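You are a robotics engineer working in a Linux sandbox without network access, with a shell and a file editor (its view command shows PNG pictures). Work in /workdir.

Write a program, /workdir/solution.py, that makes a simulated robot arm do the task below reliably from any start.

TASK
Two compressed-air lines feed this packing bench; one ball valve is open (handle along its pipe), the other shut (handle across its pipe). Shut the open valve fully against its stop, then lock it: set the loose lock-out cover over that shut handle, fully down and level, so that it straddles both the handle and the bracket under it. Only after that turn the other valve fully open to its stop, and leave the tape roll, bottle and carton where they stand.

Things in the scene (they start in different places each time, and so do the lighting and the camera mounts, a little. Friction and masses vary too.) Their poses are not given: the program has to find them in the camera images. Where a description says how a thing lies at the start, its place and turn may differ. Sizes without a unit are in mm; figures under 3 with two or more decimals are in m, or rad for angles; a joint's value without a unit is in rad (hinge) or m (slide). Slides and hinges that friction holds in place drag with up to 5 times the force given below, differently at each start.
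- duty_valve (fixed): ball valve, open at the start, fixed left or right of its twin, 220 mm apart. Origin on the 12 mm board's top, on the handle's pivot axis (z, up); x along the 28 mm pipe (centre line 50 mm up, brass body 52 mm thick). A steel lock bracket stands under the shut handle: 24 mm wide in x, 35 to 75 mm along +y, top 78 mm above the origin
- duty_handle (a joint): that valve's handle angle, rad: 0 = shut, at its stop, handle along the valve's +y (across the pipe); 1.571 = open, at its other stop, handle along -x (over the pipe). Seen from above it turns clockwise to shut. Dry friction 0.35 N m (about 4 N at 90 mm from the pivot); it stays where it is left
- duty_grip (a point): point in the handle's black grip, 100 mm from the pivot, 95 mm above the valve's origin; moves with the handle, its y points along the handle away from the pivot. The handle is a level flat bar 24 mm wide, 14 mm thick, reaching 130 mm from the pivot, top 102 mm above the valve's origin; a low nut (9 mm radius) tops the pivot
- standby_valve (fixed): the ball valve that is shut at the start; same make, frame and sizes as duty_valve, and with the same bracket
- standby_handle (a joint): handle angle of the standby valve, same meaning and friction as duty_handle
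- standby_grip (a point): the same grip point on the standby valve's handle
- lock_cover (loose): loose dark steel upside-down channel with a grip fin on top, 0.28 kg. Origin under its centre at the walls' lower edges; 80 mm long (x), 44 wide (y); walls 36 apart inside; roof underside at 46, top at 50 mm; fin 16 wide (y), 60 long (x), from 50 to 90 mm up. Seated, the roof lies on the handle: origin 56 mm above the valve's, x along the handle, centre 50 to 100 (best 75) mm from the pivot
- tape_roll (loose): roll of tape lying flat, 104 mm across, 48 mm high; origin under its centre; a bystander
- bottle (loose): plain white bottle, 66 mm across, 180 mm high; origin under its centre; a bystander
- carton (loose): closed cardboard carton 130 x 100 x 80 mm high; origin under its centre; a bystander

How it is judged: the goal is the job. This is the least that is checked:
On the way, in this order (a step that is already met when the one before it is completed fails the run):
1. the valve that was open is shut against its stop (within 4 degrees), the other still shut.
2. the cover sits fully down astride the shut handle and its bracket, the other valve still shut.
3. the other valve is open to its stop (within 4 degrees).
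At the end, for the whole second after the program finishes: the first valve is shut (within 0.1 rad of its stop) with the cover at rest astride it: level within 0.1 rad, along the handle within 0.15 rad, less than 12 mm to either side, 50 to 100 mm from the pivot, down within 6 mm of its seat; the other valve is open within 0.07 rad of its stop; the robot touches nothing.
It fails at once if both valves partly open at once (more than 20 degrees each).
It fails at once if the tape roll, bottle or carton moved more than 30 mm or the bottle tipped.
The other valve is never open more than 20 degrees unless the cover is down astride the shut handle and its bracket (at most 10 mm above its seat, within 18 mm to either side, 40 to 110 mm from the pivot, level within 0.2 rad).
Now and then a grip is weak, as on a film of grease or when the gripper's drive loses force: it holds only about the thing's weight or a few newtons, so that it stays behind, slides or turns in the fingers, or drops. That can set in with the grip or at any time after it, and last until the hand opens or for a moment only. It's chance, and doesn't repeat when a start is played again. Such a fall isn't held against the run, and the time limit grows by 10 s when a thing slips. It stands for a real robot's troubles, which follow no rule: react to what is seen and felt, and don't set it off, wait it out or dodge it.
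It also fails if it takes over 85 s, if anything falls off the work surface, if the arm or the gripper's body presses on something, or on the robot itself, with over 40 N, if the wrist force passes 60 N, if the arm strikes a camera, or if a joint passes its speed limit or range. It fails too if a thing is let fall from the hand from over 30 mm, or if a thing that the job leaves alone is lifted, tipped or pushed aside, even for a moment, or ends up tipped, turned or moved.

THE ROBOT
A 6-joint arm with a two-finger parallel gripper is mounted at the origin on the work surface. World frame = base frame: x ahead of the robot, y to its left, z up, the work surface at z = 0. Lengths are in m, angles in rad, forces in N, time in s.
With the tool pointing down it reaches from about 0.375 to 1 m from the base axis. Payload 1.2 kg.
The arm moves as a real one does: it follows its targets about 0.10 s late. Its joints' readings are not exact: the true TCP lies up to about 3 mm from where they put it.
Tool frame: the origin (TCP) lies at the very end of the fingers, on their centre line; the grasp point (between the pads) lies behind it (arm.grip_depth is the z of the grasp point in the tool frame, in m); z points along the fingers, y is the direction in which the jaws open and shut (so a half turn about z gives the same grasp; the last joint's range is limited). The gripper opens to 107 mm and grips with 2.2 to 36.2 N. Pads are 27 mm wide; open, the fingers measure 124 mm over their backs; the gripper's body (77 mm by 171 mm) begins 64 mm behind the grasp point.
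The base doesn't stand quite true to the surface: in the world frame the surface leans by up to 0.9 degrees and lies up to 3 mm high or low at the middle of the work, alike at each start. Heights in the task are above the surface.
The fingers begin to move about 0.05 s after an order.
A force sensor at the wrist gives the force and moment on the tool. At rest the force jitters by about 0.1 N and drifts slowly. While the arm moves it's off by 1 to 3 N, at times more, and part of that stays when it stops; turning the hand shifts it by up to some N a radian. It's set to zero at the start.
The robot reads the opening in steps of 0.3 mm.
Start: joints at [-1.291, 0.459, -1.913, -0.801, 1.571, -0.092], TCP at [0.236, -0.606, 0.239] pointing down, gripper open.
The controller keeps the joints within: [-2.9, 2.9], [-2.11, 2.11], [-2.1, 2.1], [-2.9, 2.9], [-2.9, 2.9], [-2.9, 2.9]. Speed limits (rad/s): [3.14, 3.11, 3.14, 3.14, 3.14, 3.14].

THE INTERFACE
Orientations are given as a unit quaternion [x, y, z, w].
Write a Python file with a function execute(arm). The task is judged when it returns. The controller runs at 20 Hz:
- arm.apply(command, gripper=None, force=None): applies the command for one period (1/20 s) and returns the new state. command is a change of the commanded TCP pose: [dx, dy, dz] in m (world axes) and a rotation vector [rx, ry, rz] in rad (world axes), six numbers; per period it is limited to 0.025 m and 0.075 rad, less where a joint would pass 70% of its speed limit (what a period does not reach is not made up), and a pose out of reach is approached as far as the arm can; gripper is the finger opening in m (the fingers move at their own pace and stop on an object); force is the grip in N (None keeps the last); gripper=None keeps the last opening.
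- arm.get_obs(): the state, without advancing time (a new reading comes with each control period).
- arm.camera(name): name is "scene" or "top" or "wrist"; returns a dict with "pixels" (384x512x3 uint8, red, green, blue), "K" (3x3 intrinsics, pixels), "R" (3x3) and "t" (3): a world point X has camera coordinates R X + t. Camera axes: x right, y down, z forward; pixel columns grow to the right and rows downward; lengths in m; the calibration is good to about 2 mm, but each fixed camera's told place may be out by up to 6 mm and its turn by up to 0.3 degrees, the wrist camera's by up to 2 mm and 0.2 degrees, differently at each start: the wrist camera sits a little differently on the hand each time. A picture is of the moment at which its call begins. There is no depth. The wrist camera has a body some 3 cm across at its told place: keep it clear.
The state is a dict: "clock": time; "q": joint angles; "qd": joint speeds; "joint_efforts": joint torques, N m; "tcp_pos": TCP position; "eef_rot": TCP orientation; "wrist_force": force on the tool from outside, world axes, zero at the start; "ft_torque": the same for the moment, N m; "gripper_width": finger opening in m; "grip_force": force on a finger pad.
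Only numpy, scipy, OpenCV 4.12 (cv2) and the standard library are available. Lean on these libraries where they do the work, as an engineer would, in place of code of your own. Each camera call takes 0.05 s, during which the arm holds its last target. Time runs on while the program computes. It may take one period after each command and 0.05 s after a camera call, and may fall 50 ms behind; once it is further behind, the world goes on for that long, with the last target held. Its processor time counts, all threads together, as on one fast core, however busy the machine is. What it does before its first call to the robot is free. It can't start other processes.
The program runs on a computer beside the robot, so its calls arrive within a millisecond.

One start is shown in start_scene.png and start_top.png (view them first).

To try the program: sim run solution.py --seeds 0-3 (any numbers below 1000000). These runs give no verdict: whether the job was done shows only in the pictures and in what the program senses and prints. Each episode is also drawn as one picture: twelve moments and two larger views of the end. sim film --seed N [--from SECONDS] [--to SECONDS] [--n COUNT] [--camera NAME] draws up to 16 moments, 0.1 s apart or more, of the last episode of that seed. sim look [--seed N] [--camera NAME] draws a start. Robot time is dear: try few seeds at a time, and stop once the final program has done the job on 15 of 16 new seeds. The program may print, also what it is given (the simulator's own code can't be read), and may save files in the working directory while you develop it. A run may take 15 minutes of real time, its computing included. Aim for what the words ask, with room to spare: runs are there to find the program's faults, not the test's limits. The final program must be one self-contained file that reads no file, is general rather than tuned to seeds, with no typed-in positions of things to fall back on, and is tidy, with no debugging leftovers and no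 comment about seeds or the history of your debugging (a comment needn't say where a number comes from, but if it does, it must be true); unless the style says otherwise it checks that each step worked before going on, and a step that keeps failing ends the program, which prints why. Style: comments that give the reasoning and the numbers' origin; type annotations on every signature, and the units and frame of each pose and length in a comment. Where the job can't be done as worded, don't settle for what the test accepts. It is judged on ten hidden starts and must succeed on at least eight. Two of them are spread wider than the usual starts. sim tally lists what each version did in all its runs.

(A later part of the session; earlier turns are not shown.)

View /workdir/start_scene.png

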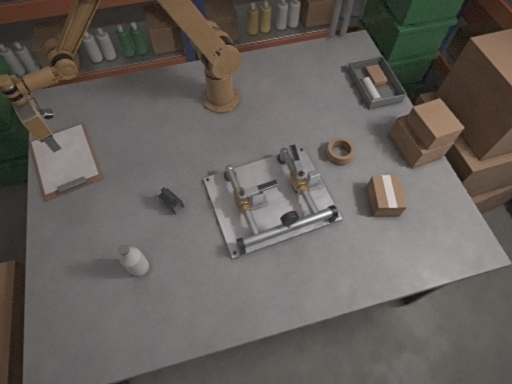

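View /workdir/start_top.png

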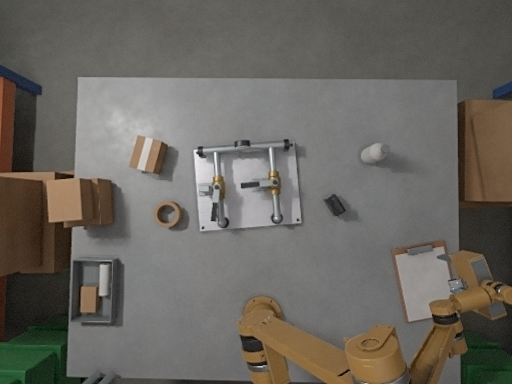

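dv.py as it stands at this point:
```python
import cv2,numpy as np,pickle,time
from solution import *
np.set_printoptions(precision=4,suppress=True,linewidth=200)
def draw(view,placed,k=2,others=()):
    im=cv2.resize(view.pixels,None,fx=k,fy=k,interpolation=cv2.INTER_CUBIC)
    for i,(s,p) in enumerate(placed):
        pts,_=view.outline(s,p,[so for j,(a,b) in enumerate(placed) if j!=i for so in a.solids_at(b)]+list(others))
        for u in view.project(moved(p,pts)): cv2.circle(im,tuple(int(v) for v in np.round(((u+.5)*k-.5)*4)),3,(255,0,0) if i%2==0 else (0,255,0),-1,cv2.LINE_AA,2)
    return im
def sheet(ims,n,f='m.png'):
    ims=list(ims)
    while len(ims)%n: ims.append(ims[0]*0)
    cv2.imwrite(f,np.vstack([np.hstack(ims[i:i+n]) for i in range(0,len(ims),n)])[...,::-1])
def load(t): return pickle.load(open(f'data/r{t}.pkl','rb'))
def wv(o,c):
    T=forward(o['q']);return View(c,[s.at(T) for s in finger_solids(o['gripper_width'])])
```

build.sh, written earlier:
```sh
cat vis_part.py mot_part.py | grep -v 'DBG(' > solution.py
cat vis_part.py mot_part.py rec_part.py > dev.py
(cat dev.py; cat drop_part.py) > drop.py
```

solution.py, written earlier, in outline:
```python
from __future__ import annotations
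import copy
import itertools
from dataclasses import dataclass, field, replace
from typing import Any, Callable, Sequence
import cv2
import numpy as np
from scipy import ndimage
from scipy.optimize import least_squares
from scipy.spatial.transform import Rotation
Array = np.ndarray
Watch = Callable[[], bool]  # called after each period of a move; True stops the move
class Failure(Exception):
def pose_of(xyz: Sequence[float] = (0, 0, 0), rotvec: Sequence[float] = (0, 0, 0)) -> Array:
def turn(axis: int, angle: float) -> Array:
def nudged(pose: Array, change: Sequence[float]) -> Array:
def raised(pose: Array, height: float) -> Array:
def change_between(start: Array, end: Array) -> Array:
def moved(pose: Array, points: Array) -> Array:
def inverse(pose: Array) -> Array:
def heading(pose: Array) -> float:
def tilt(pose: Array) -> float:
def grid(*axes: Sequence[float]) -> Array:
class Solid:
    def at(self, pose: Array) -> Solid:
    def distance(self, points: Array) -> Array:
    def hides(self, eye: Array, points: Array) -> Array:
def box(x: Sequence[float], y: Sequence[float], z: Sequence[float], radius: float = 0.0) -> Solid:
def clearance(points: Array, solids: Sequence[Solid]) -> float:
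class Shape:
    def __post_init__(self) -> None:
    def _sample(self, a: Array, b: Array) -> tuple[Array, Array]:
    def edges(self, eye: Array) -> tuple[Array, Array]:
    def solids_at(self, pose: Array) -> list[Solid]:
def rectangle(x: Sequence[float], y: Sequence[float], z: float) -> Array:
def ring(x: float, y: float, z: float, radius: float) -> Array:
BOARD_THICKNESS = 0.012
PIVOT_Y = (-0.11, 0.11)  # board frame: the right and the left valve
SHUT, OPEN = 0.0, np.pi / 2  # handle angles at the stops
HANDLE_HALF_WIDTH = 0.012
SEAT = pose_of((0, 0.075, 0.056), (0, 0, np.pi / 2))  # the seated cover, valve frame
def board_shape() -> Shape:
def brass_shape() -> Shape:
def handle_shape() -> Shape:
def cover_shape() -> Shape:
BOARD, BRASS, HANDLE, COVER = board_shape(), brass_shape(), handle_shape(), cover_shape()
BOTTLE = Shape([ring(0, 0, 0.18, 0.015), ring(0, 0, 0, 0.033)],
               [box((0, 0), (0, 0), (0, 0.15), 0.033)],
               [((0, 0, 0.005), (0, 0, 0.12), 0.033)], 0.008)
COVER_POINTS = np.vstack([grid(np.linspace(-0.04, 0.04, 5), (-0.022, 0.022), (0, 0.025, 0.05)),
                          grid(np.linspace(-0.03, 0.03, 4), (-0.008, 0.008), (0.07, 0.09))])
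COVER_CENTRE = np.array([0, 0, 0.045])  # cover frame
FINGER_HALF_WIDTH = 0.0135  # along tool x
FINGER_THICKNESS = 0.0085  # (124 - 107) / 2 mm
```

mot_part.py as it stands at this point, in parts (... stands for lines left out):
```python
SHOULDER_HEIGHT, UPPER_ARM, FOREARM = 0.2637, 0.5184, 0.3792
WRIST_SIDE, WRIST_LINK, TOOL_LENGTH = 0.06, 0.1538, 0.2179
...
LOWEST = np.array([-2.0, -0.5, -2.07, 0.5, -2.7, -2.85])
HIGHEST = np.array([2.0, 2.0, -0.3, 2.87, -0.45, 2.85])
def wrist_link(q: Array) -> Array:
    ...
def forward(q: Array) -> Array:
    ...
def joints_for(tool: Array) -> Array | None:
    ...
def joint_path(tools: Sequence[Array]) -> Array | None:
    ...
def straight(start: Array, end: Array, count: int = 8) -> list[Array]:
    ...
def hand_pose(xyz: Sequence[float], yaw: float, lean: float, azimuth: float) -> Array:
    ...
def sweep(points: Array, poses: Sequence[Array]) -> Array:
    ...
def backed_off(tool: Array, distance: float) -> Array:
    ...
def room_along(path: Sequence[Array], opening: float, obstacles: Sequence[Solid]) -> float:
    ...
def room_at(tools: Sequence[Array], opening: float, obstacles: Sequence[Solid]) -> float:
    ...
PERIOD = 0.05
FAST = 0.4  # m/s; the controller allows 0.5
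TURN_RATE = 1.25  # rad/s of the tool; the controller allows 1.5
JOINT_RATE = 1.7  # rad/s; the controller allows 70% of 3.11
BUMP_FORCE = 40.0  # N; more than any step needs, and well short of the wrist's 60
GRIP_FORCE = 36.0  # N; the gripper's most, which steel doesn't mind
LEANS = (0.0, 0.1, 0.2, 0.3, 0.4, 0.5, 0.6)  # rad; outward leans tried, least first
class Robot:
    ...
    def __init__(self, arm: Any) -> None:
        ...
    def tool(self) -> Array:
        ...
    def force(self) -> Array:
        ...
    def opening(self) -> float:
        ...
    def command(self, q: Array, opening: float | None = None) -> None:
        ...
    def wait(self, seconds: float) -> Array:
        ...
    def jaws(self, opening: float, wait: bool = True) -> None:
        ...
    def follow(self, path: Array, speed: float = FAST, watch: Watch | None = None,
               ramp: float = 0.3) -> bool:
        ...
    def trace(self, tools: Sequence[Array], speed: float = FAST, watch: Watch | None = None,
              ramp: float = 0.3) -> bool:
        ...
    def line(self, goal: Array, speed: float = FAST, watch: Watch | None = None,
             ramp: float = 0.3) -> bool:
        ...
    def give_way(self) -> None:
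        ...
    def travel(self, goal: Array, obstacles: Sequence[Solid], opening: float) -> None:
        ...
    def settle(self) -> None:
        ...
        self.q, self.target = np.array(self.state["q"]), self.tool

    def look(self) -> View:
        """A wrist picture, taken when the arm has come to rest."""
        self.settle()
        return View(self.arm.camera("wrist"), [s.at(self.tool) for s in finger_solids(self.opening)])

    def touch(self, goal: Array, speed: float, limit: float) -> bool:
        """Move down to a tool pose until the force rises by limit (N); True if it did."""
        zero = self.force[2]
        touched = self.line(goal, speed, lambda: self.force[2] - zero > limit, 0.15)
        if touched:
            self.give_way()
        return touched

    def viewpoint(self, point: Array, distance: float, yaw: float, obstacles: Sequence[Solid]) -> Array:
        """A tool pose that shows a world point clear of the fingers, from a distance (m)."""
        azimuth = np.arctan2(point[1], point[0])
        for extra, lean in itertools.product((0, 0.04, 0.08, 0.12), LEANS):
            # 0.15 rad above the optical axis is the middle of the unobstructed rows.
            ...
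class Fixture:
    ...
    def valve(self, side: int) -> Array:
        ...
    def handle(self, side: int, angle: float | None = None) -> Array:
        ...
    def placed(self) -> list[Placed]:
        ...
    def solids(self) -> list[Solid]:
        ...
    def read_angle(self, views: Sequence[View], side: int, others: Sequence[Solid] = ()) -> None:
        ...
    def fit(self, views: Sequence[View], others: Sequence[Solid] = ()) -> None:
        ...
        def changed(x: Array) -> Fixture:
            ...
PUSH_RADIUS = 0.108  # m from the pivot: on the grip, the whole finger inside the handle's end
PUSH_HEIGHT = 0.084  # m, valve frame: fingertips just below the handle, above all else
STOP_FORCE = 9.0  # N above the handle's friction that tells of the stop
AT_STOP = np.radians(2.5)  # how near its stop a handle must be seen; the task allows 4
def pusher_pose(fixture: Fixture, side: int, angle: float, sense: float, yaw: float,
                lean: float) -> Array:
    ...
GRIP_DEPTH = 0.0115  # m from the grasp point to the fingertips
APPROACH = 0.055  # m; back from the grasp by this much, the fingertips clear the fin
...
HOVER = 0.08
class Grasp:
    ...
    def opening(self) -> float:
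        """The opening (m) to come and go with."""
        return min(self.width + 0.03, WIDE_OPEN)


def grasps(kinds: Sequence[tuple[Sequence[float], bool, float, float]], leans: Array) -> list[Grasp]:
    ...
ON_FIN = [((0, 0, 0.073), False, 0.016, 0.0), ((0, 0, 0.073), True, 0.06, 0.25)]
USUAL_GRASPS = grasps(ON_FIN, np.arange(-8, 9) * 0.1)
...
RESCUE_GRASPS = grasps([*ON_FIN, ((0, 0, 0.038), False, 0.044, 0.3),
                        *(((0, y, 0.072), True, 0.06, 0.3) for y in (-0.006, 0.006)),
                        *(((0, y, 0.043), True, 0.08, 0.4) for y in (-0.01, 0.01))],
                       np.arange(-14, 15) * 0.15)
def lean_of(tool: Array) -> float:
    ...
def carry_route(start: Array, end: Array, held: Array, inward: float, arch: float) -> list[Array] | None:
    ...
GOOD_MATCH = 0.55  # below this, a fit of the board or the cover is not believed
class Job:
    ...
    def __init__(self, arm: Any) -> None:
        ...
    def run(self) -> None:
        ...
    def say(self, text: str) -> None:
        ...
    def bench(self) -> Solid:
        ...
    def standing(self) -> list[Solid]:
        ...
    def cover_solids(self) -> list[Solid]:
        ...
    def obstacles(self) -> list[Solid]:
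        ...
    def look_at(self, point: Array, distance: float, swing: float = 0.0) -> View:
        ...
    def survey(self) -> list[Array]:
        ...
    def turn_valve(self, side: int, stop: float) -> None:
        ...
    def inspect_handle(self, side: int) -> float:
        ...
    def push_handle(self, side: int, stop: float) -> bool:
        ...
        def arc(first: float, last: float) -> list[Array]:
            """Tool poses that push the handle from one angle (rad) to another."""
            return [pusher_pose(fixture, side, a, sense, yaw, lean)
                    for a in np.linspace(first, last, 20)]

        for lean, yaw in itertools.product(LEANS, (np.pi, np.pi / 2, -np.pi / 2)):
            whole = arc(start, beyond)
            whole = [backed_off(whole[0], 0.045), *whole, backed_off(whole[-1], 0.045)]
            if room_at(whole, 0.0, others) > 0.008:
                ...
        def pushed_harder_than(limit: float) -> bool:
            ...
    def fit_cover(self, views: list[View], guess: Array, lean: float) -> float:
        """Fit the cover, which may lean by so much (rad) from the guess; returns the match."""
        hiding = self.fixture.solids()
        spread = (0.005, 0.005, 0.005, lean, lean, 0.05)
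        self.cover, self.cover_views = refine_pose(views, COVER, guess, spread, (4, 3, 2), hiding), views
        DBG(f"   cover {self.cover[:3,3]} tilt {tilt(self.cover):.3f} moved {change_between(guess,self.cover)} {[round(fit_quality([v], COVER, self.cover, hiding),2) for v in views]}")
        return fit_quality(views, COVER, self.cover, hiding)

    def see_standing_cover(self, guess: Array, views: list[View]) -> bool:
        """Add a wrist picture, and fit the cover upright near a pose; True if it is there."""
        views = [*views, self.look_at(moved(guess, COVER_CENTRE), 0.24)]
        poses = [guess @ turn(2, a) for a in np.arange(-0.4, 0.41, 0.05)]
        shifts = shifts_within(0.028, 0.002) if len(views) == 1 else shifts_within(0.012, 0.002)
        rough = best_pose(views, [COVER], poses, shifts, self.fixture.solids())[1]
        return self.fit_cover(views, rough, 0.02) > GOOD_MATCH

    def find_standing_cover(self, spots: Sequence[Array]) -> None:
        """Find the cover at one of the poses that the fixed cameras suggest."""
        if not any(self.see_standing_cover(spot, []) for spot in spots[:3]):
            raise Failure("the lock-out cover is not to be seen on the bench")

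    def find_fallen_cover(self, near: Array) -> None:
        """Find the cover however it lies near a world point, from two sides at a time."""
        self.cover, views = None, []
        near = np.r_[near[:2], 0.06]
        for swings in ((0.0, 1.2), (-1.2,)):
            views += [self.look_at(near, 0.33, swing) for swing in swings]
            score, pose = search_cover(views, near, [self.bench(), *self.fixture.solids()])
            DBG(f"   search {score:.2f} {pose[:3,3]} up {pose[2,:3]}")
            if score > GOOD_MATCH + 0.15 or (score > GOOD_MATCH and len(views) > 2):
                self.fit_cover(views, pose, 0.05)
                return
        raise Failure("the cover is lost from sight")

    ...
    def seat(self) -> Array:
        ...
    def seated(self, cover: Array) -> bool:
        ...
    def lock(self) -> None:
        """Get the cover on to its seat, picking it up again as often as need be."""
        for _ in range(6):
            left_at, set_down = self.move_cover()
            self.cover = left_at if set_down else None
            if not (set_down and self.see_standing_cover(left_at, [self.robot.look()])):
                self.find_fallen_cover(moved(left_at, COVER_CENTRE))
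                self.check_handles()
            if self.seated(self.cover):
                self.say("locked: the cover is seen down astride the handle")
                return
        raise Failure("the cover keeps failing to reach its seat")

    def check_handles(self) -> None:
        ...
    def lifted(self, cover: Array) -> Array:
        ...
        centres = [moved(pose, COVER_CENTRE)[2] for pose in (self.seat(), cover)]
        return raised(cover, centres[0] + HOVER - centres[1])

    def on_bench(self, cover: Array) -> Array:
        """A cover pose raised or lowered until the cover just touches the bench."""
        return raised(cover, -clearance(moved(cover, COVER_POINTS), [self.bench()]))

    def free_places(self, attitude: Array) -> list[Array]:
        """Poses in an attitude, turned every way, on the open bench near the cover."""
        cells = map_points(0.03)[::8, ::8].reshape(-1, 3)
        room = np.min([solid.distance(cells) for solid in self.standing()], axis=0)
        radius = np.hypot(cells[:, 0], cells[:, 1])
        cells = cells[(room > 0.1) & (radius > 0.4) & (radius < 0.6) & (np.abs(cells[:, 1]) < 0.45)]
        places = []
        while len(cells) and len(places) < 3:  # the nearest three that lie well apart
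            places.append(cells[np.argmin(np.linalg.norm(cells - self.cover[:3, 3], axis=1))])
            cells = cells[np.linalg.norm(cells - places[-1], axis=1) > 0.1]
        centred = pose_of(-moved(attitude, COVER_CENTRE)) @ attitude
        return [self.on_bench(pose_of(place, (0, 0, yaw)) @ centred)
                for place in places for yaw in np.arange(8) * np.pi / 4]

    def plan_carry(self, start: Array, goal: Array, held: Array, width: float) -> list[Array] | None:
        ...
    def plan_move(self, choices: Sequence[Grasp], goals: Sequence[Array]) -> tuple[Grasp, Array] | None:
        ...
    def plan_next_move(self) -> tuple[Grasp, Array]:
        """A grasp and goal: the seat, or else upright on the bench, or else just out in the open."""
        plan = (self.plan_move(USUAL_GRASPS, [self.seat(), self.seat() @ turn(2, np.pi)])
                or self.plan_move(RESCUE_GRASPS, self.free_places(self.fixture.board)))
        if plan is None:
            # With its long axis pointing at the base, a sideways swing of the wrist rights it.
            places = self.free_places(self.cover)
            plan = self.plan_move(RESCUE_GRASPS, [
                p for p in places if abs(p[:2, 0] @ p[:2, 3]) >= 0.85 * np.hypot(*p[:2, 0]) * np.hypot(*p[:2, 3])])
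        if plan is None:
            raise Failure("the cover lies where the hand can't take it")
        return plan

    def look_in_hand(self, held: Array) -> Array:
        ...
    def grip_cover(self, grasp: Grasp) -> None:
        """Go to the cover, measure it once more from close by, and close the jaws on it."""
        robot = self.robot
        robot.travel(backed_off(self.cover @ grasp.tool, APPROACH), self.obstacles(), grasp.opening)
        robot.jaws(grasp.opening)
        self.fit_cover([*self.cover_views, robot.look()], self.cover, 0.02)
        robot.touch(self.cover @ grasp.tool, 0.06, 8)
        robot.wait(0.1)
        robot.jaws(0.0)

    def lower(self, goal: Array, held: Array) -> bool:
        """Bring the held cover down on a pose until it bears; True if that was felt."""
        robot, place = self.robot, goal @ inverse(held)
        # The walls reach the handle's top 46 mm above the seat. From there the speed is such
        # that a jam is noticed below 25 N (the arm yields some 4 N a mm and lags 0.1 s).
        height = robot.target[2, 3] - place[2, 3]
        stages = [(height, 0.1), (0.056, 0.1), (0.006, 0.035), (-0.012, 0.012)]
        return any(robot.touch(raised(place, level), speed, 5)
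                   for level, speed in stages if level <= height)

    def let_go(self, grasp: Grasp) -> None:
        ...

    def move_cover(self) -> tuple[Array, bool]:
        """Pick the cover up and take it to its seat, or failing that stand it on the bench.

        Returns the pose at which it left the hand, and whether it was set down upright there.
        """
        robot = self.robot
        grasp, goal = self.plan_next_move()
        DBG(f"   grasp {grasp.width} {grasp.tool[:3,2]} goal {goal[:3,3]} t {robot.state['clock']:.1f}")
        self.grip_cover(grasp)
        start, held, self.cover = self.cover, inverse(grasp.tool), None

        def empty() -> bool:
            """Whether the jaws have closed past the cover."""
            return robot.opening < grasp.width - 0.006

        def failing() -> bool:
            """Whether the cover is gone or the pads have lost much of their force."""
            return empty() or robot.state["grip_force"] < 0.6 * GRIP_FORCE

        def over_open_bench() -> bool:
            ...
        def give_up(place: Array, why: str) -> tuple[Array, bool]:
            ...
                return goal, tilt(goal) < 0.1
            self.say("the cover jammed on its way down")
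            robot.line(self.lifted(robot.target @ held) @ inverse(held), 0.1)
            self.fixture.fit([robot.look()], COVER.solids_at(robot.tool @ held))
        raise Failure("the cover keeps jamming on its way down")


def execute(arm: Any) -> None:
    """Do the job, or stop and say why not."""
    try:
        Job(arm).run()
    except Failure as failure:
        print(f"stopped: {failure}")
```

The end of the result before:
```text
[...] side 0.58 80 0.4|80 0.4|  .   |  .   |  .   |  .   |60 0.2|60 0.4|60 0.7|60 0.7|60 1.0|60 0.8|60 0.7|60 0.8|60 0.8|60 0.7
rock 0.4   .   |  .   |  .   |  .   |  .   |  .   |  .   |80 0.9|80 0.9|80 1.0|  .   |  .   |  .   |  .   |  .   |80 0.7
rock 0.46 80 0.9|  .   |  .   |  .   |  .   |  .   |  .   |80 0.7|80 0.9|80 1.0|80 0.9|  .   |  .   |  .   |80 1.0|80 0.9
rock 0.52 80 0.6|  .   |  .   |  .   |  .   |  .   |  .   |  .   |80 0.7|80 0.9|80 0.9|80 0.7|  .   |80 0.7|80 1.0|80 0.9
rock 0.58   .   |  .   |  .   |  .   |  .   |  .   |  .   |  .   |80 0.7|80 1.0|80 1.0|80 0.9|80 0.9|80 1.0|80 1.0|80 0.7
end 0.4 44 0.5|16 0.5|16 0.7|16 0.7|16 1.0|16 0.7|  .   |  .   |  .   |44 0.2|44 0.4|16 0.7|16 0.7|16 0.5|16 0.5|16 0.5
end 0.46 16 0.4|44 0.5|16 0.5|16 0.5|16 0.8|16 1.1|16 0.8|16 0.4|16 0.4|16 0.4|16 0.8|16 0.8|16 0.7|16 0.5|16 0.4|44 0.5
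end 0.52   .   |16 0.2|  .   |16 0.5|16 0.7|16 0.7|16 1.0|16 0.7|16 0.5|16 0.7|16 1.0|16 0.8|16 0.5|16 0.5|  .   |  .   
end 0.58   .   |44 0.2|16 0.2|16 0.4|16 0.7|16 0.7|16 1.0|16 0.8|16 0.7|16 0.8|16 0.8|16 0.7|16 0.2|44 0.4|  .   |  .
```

```bash
cd /workdir; python3 - <<'E'
s=open('mot_part.py').read()
def rep(a,b):
    global s
    assert s.count(a)==1,(a,s.count(a))
    s=s.replace(a,b)
rep('''    def free_places(self, attitude: Array) -> list[Array]:
        """Poses in an attitude, turned every way, on the open bench near the cover."""''','''    def free_places(self, attitude: Array, yaws: Sequence[float]) -> list[Array]:
        """Poses on the open bench near the cover: an attitude turned by yaws (rad) from radial."""''')
rep('''        return [self.on_bench(pose_of(place, (0, 0, yaw)) @ centred)
                for place in places for yaw in np.arange(8) * np.pi / 4]''','''        return [self.on_bench(pose_of(place, (0, 0, np.arctan2(place[1], place[0]) + yaw)) @ centred)
                for place in places for yaw in yaws]''')
a=s.index("        plan = (self.plan_move(USUAL");b=s.index('''        if plan is None:
            raise Failure("the cover lies''')
s=s[:a]+'''        fin_ahead = turn(2, -np.arctan2(self.cover[1, 2], self.cover[0, 2])) @ self.cover
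        # A cover on its side can be righted at any radius if its fin points some 1.8 rad to
        # the left of radial, and at most radii if to the right (mapped with this planner).
        plan = (self.plan_move(USUAL_GRASPS, [self.seat(), self.seat() @ turn(2, np.pi)])
                or self.plan_move(RESCUE_GRASPS, self.free_places(np.eye(4), np.arange(12) * np.pi / 6))
                or self.plan_move(RESCUE_GRASPS, self.free_places(fin_ahead, [1.8]))
                or self.plan_move(RESCUE_GRASPS, self.free_places(fin_ahead, [-1.9])))
'''+s[b:]
rep("self.width + 0.03","self.width + 0.024")
rep('''    def touch(self, goal: Array, speed: float, limit: float) -> bool:
        """Move down to a tool pose until the force rises by limit (N); True if it did."""
        zero = self.force[2]
        touched = self.line(goal, speed, lambda: self.force[2] - zero > limit, 0.15)
        if touched:
            self.give_way()
        return touched
''','''    def touch(self, goal: Array, speed: float, limit: float, watch: Watch = bool) -> bool:
        """Move down to a tool pose; True if a force over limit (N), or the watch, stopped it."""
        zero = self.force[2]
        stopped = self.line(goal, speed, lambda: self.force[2] - zero > limit or watch(), 0.15)
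        if stopped:
            self.give_way()
        return stopped
'''.replace("watch: Watch = bool","watch: Watch = lambda: False"))
rep("robot.touch(self.cover @ grasp.tool, 0.06, 8)","robot.touch(self.cover @ grasp.tool, 0.05, 6)")
rep("room_at(whole, 0.0, others) > 0.008","room_at(whole, 0.0, others) > 0.005")
a=s.index("    def lower(self");b=s.index("def execute")
s=s[:a]+'''    def hand_empty(self, grasp: Grasp) -> bool:
        """Whether the jaws have closed past where the cover should be."""
        return self.robot.opening < grasp.width - 0.006

    def grip_failing(self, grasp: Grasp) -> bool:
        """Whether the cover is gone or the pads have lost much of their force."""
        return self.hand_empty(grasp) or self.robot.state["grip_force"] < 0.6 * GRIP_FORCE

    def over_open_bench(self, grasp: Grasp, held: Array) -> bool:
        """Whether the held cover could be stood down just where it is."""
        below = self.on_bench(self.robot.target @ held)
        return (tilt(below) < 0.15 and clearance(moved(below, COVER_POINTS), self.standing()) > 0.02
                and room_at([below @ inverse(held)], grasp.opening, self.standing()) > 0.008)

    def lower(self, goal: Array, grasp: Grasp, held: Array) -> None:
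        """Bring the cover down on a pose until it bears, or until it slips out."""
        robot, place = self.robot, goal @ inverse(held)
        height = robot.target[2, 3] - place[2, 3]
        # (m above the place, m/s). The walls reach the handle's top 46 mm above the seat; from
        # there a jam is noticed below 25 N (the arm yields some 4 N a mm and lags 0.1 s). The
        # last stage ends before fingers that slide down the fin would reach the roof.
        for level, speed in ((height, 0.1), (0.056, 0.1), (0.005, 0.035), (-0.007, 0.012)):
            if level <= height and robot.touch(raised(place, level), speed, 5,
                                               lambda: self.hand_empty(grasp)):
                return

    def let_go(self, grasp: Grasp) -> None:
        """Open the jaws and draw the fingers back, as far as the arm's reach allows."""
        self.robot.jaws(grasp.opening)
        for distance in (APPROACH, APPROACH / 2):
            if joints_for(backed_off(self.robot.target, distance)) is not None:
                self.robot.line(backed_off(self.robot.target, distance))
                return

    def abandon(self, place: Array, grasp: Grasp, held: Array, why: str) -> Array | None:
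        """Give up a grip, putting the cover down at a pose if it is still in the hand.

        Returns that pose, or None if the cover has fallen too far to be sure of it.
        """
        self.say(why)
        self.robot.wait(0.1)
        if not self.hand_empty(grasp):
            self.lower(place, grasp, held)
        if self.hand_empty(grasp) and (self.robot.tool @ held)[2, 3] > place[2, 3] + 0.06:
            return None
        self.let_go(grasp)
        return place

    def move_cover(self, grasp: Grasp, goal: Array) -> Array | None:
        """Take the cover to a goal pose; returns where it was left, or None if it fell."""
        robot = self.robot
        self.grip_cover(grasp)
        start, planned, self.cover = self.cover, inverse(grasp.tool), None
        if self.grip_failing(grasp) or robot.opening > grasp.width + 0.006:
            self.say("the grip did not take")
            self.let_go(grasp)
            return start
        if robot.line(self.lifted(start) @ grasp.tool, 0.2, lambda: self.grip_failing(grasp)):
            return self.abandon(start, grasp, planned, "the grip failed while lifting")
        held = self.look_in_hand(planned)
        slide = change_between(robot.tool @ planned, robot.tool @ held)
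        route = self.plan_carry(robot.target @ held, goal, held, grasp.width)
        if self.grip_failing(grasp) or slide[2] < -0.005 or np.linalg.norm(slide[3:]) > 0.2 or not route:
            return self.abandon(start, grasp, held, "the cover has shifted in the hand")
        # With a failing grip the open bench is the place to stop; over the pipes, it is better
        # to press on to the seat.
        if robot.trace([pose @ inverse(held) for pose in route], 0.25,
                       lambda: self.hand_empty(grasp)
                       or (self.grip_failing(grasp) and self.over_open_bench(grasp, held))):
            return self.abandon(self.on_bench(robot.target @ held), grasp, held,
                                "the grip failed on the way")
        return self.set_down(goal, grasp, held)

    def set_down(self, goal: Array, grasp: Grasp, held: Array) -> Array:
        """Lower the cover on to a pose from above it, and let go only when it is down."""
        robot = self.robot
        for _ in range(3):
            if not self.hand_empty(grasp):
                held = self.look_in_hand(held)
                self.lower(goal, grasp, held)
                DBG(f"   lowered {change_between(goal, robot.tool @ held)}")
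            if self.hand_empty(grasp):
                self.say("the cover slipped out above its place")
            elif (robot.tool @ held)[2, 3] > goal[2, 3] + 0.007:
                held = self.look_in_hand(held)  # stopped early: jammed, or lower in the hand?
            if self.hand_empty(grasp) or (robot.tool @ held)[2, 3] < goal[2, 3] + 0.012:
                self.let_go(grasp)
                return goal
            self.say("the cover jammed on its way down")
            robot.line(self.lifted(robot.target @ held) @ inverse(held), 0.1)
            # Measuring the valve and the cover from one pose cancels the camera's own errors.
            from_board = inverse(self.fixture.board) @ goal
            self.fixture.fit([robot.look()], COVER.solids_at(robot.tool @ held))
            goal = self.fixture.board @ from_board
        raise Failure("the cover keeps jamming on its way down")


'''+s[b:]
a=s.index("            left_at, set_down = ");b=s.index("            if self.seated(self.cover):\n                self.say")
s=s[:a]+'''            grasp, goal = self.plan_next_move()
            DBG(f"   grasp {grasp.width} {grasp.tool[:3,2]} goal {goal[:3,3]} tilt {tilt(goal):.2f} t {self.robot.state['clock']:.1f}")
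            left_at = self.cover = self.move_cover(grasp, goal)
            if left_at is None:
                self.find_fallen_cover(self.robot.tool[:3, 3])
            elif not self.see_cover(left_at, [self.robot.look()]):
                self.find_fallen_cover(moved(left_at, COVER_CENTRE))
'''+s[b:]
rep('''                self.fit_cover(views, pose, 0.05)
                return
''','''                self.fit_cover(views, pose, 0.05)
                self.check_handles()
                return
''')
a=s.index("    def see_standing_cover");b=s.index("    def find_standing_cover")
s=s[:a]+'''    def see_cover(self, guess: Array, views: list[View]) -> bool:
        """Add a wrist picture, and fit the cover near a pose, tipped alike; True if it is there."""
        views = [*views, self.look_at(moved(guess, COVER_CENTRE), 0.24)]
        middle = pose_of(moved(guess, COVER_CENTRE))
        poses = [middle @ turn(2, a) @ inverse(middle) @ guess for a in np.arange(-0.4, 0.41, 0.05)]
        shifts = shifts_within(0.028, 0.002) if len(views) == 1 else shifts_within(0.016, 0.002)
        rough = best_pose(views, [COVER], poses, shifts, self.fixture.solids())[1]
        return self.fit_cover(views, rough, 0.02) > GOOD_MATCH

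'''+s[b:]
s=s.replace("see_standing_cover","see_cover")
open('mot_part.py','w').write(s)
E
sh build.sh; OMP_NUM_THREADS=1 python3 t10.py 0 | cut -c1-150
cat > t12.py <<'E'
from dv import *
import solution as S, collections
class Arm:
    def __init__(s): s.q=np.array([-1.2914,0.4585,-1.9129,-0.8,1.5708,-0.0924])
class FR(Robot):
    def __init__(s):
        s.q=Arm().q;s.target=forward(s.q);s.mount=pose_of((.0836,.0093,-.159),(-0.2406,-0.2409,1.5574));s.t=0;s.w=.107;s.upd()
    def upd(s): s.state=dict(q=s.q,wrist_force=np.zeros(3),gripper_width=s.w,grip_force=36,clock=s.t)
    def command(s,q,opening=None):
        T=forward(q);d=change_between(s.target,T)
        assert np.linalg.norm(d[:3])<.025 and np.linalg.norm(d[3:])<.075,d
        if opening is not None: s.w=max(opening,s.obj)
        s.q,s.target=q,T;s.t+=.05;s.upd()
    obj=0
    def look(s): return None
rng=np.random.default_rng(1);res=collections.Counter()
Job.say=lambda *a:0;Job.fit_cover=lambda *a:1;Job.look_in_hand=lambda s,h:h
for n in range(150):
    j=Job.__new__(Job);j.robot=FR();j.duty=rng.integers(2);ang=np.full(2,.05);ang[j.duty]=rng.uniform(1.2,1.57)
    bp=(rng.uniform(.49,.75),rng.uniform(-.15,.13),.016);yaw=rng.uniform(-.27,.27)
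    j.fixture=f=Fixture(pose_of(bp,(0,0,yaw)),ang);j.cover=None;j.cover_views=[]
    while 1:
        bot=pose_of((rng.uniform(.53,.77),rng.uniform(-.5,-.35),0));car=pose_of((rng.uniform(.56,.74),rng.uniform(.38,.55),0),(0,0,rng.uniform(-.6,.6)))
        c=pose_of((rng.uniform(.32,.61),rng.choice([-1,1])*rng.uniform(.2,.5),.004),(0,0,rng.uniform(0,6.3)))
        by=[*BOTTLE.solids_at(bot),box((-.075,.075),(-.06,.06),(0,.08)).at(car)]
        if clearance(bot[:3,3],f.solids())>.05 and clearance(moved(c,COVER_POINTS),by+f.solids())>.025 and np.hypot(*c[:2,3])>.39:break
    st='survey'
    try:
        j.bystanders=[box((-1.5,1.5),(-1.5,1.5),(0,.18))];j.look_at(moved(f.board,np.array([-.03,.02,.1])),.28)
        j.bystanders=by;j.cover=c;st='shut';j.push_handle(j.duty,SHUT);j.look_at(moved(f.handle(j.duty),np.array([0,.06,.1])),.21)
        st='see';j.look_at(moved(c,COVER_CENTRE),.24)
        for k in range(3):
            st='plan';g,goal=j.plan_next_move();st='move';j.robot.obj=g.width;j.cover=j.move_cover(g,goal);j.robot.obj=0;st='see2';j.look_at(moved(j.cover,COVER_CENTRE),.24)
            if j.seated(j.cover):break
        st='open';j.push_handle(1-j.duty,OPEN);j.look_at(moved(f.handle(1-j.duty),np.array([0,.06,.1])),.21)
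        res[f'ok{k}{j.seated(j.cover)}']+=1
    except Failure as e: print(st,e,np.array(bp),'%.2f'%yaw,j.duty,'cov',c[:2,3],'bot',bot[:2,3],'seat r %.3f'%np.hypot(*j.seat()[:2,3]));res[st]+=1
print(res)
E
OMP_NUM_THREADS=1 python3 t12.py
```

```text
0 rock [0.0346 0.2651] ['FAIL']
1 rock [-0.0597  0.274 ] ['up w80 1.0>0.9 0.2s', 'seat w60 0.1>0.1 0.3s']
2 up [-0.1885  0.2453] ['seat w16 0.0>0.0 0.2s']
0 side [-0.1157  0.2989] ['seat w60 0.8>0.8 0.1s']
1 rock [-0.1129  0.2561] ['move w80 0.1>0.1 0.2s', 'up w80 0.8>1.1 0.3s', 'seat w60 0.1>0.1 0.2s']
2 rock [-0.2206  0.2331] ['move w60 0.2>0.2 0.1s', 'up w80 1.0>0.9 0.3s', 'seat w16 0.0>0.0 0.3s']
0 side [-0.1455  0.1688] ['FAIL']
1 end [0.0983 0.2796] ['up w44 0.7>0.9 0.2s', 'seat w60 0.1>0.1 0.3s']
2 rock [-0.1049  0.1938] ['move w60 0.0>0.0 0.3s', 'up w80 1.0>0.9 0.4s', 'seat w16 0.0>0.0 0.2s']
0 end [0.0934 0.2829] ['move w16 0.4>0.4 0.1s', 'seat w16 0.8>0.8 0.1s']
1 end [-0.2444  0.2032] ['up w16 0.5>1.0 0.1s', 'seat w60 0.1>0.1 0.2s']
2 end [-0.2269  0.2365] ['seat w16 0.8>0.8 0.1s']
0 side [-0.0994  0.2864] ['up w80 0.4>1.2 0.3s', 'seat w16 0.0>0.0 0.2s']
1 side [-0.1654  0.2552] ['move w80 0.1>0.1 0.4s', 'seat w60 0.9>0.7 0.0s']
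2 up [-0.1077  0.264 ] ['seat w16 0.0>0.0 0.2s']
0 rock [-0.1542  0.1811] ['move w80 0.0>0.0 0.6s', 'up w80 1.0>0.9 0.2s', 'seat w16 0.0>0.0 0.2s']
1 up [0.0215 0.0235] ['up w60 0.2>0.2 0.2s', 'seat w60 0.1>0.1 0.2s']
2 end [0.0982 0.0264] ['FAIL']
0 end [0.074  0.1993] ['FAIL']
1 side [0.0204 0.2913] ['FAIL']
2 side [-0.2247  0.1   ] ['move w80 0.2>0.2 0.1s', 'seat w60 1.1>0.5 0.1s']
0 side [-0.0847  0.265 ] ['up w80 0.5>1.0 0.3s', 'seat w16 0.0>0.0 0.2s']
1 end [-0.2272  0.234 ] ['up w16 0.5>1.0 0.3s', 'seat w60 0.1>0.1 0.2s']
2 side [-0.1021  0.251 ] ['move w80 0.1>0.1 0.5s', 'seat w60 0.9>0.7 0.1s']
0 rock [0.0374 0.2927] ['FAIL']
1 side [0.0929 0.2896] ['FAIL']
2 rock [-0.0045  0.0176] ['FAIL']
0 rock [-0.2172  0.0566] ['move w80 0.0>0.0 0.4s', 'up w80 1.0>0.9 0.2s', 'seat w16 0.0>0.0 0.2s']
1 side [-0.2071  0.2735] ['seat w60 0.8>0.8 0.1s']
2 rock [-0.1273 -0.0316] ['move w80 0.1>0.1 0.6s', 'up w80 1.0>0.9 0.2s', 'seat w16 0.0>0.0 0.2s']
see there is no clear way to [ 0.518 -0.428  0.136] m [0.5035 0.0525 0.016 ] 0.07 0 cov [ 0.4844 -0.4332] bot [ 0.5886 -0.3624] seat r 0.506
Counter({'ok0True': 148, 'ok1True': 1, 'see': 1})
```

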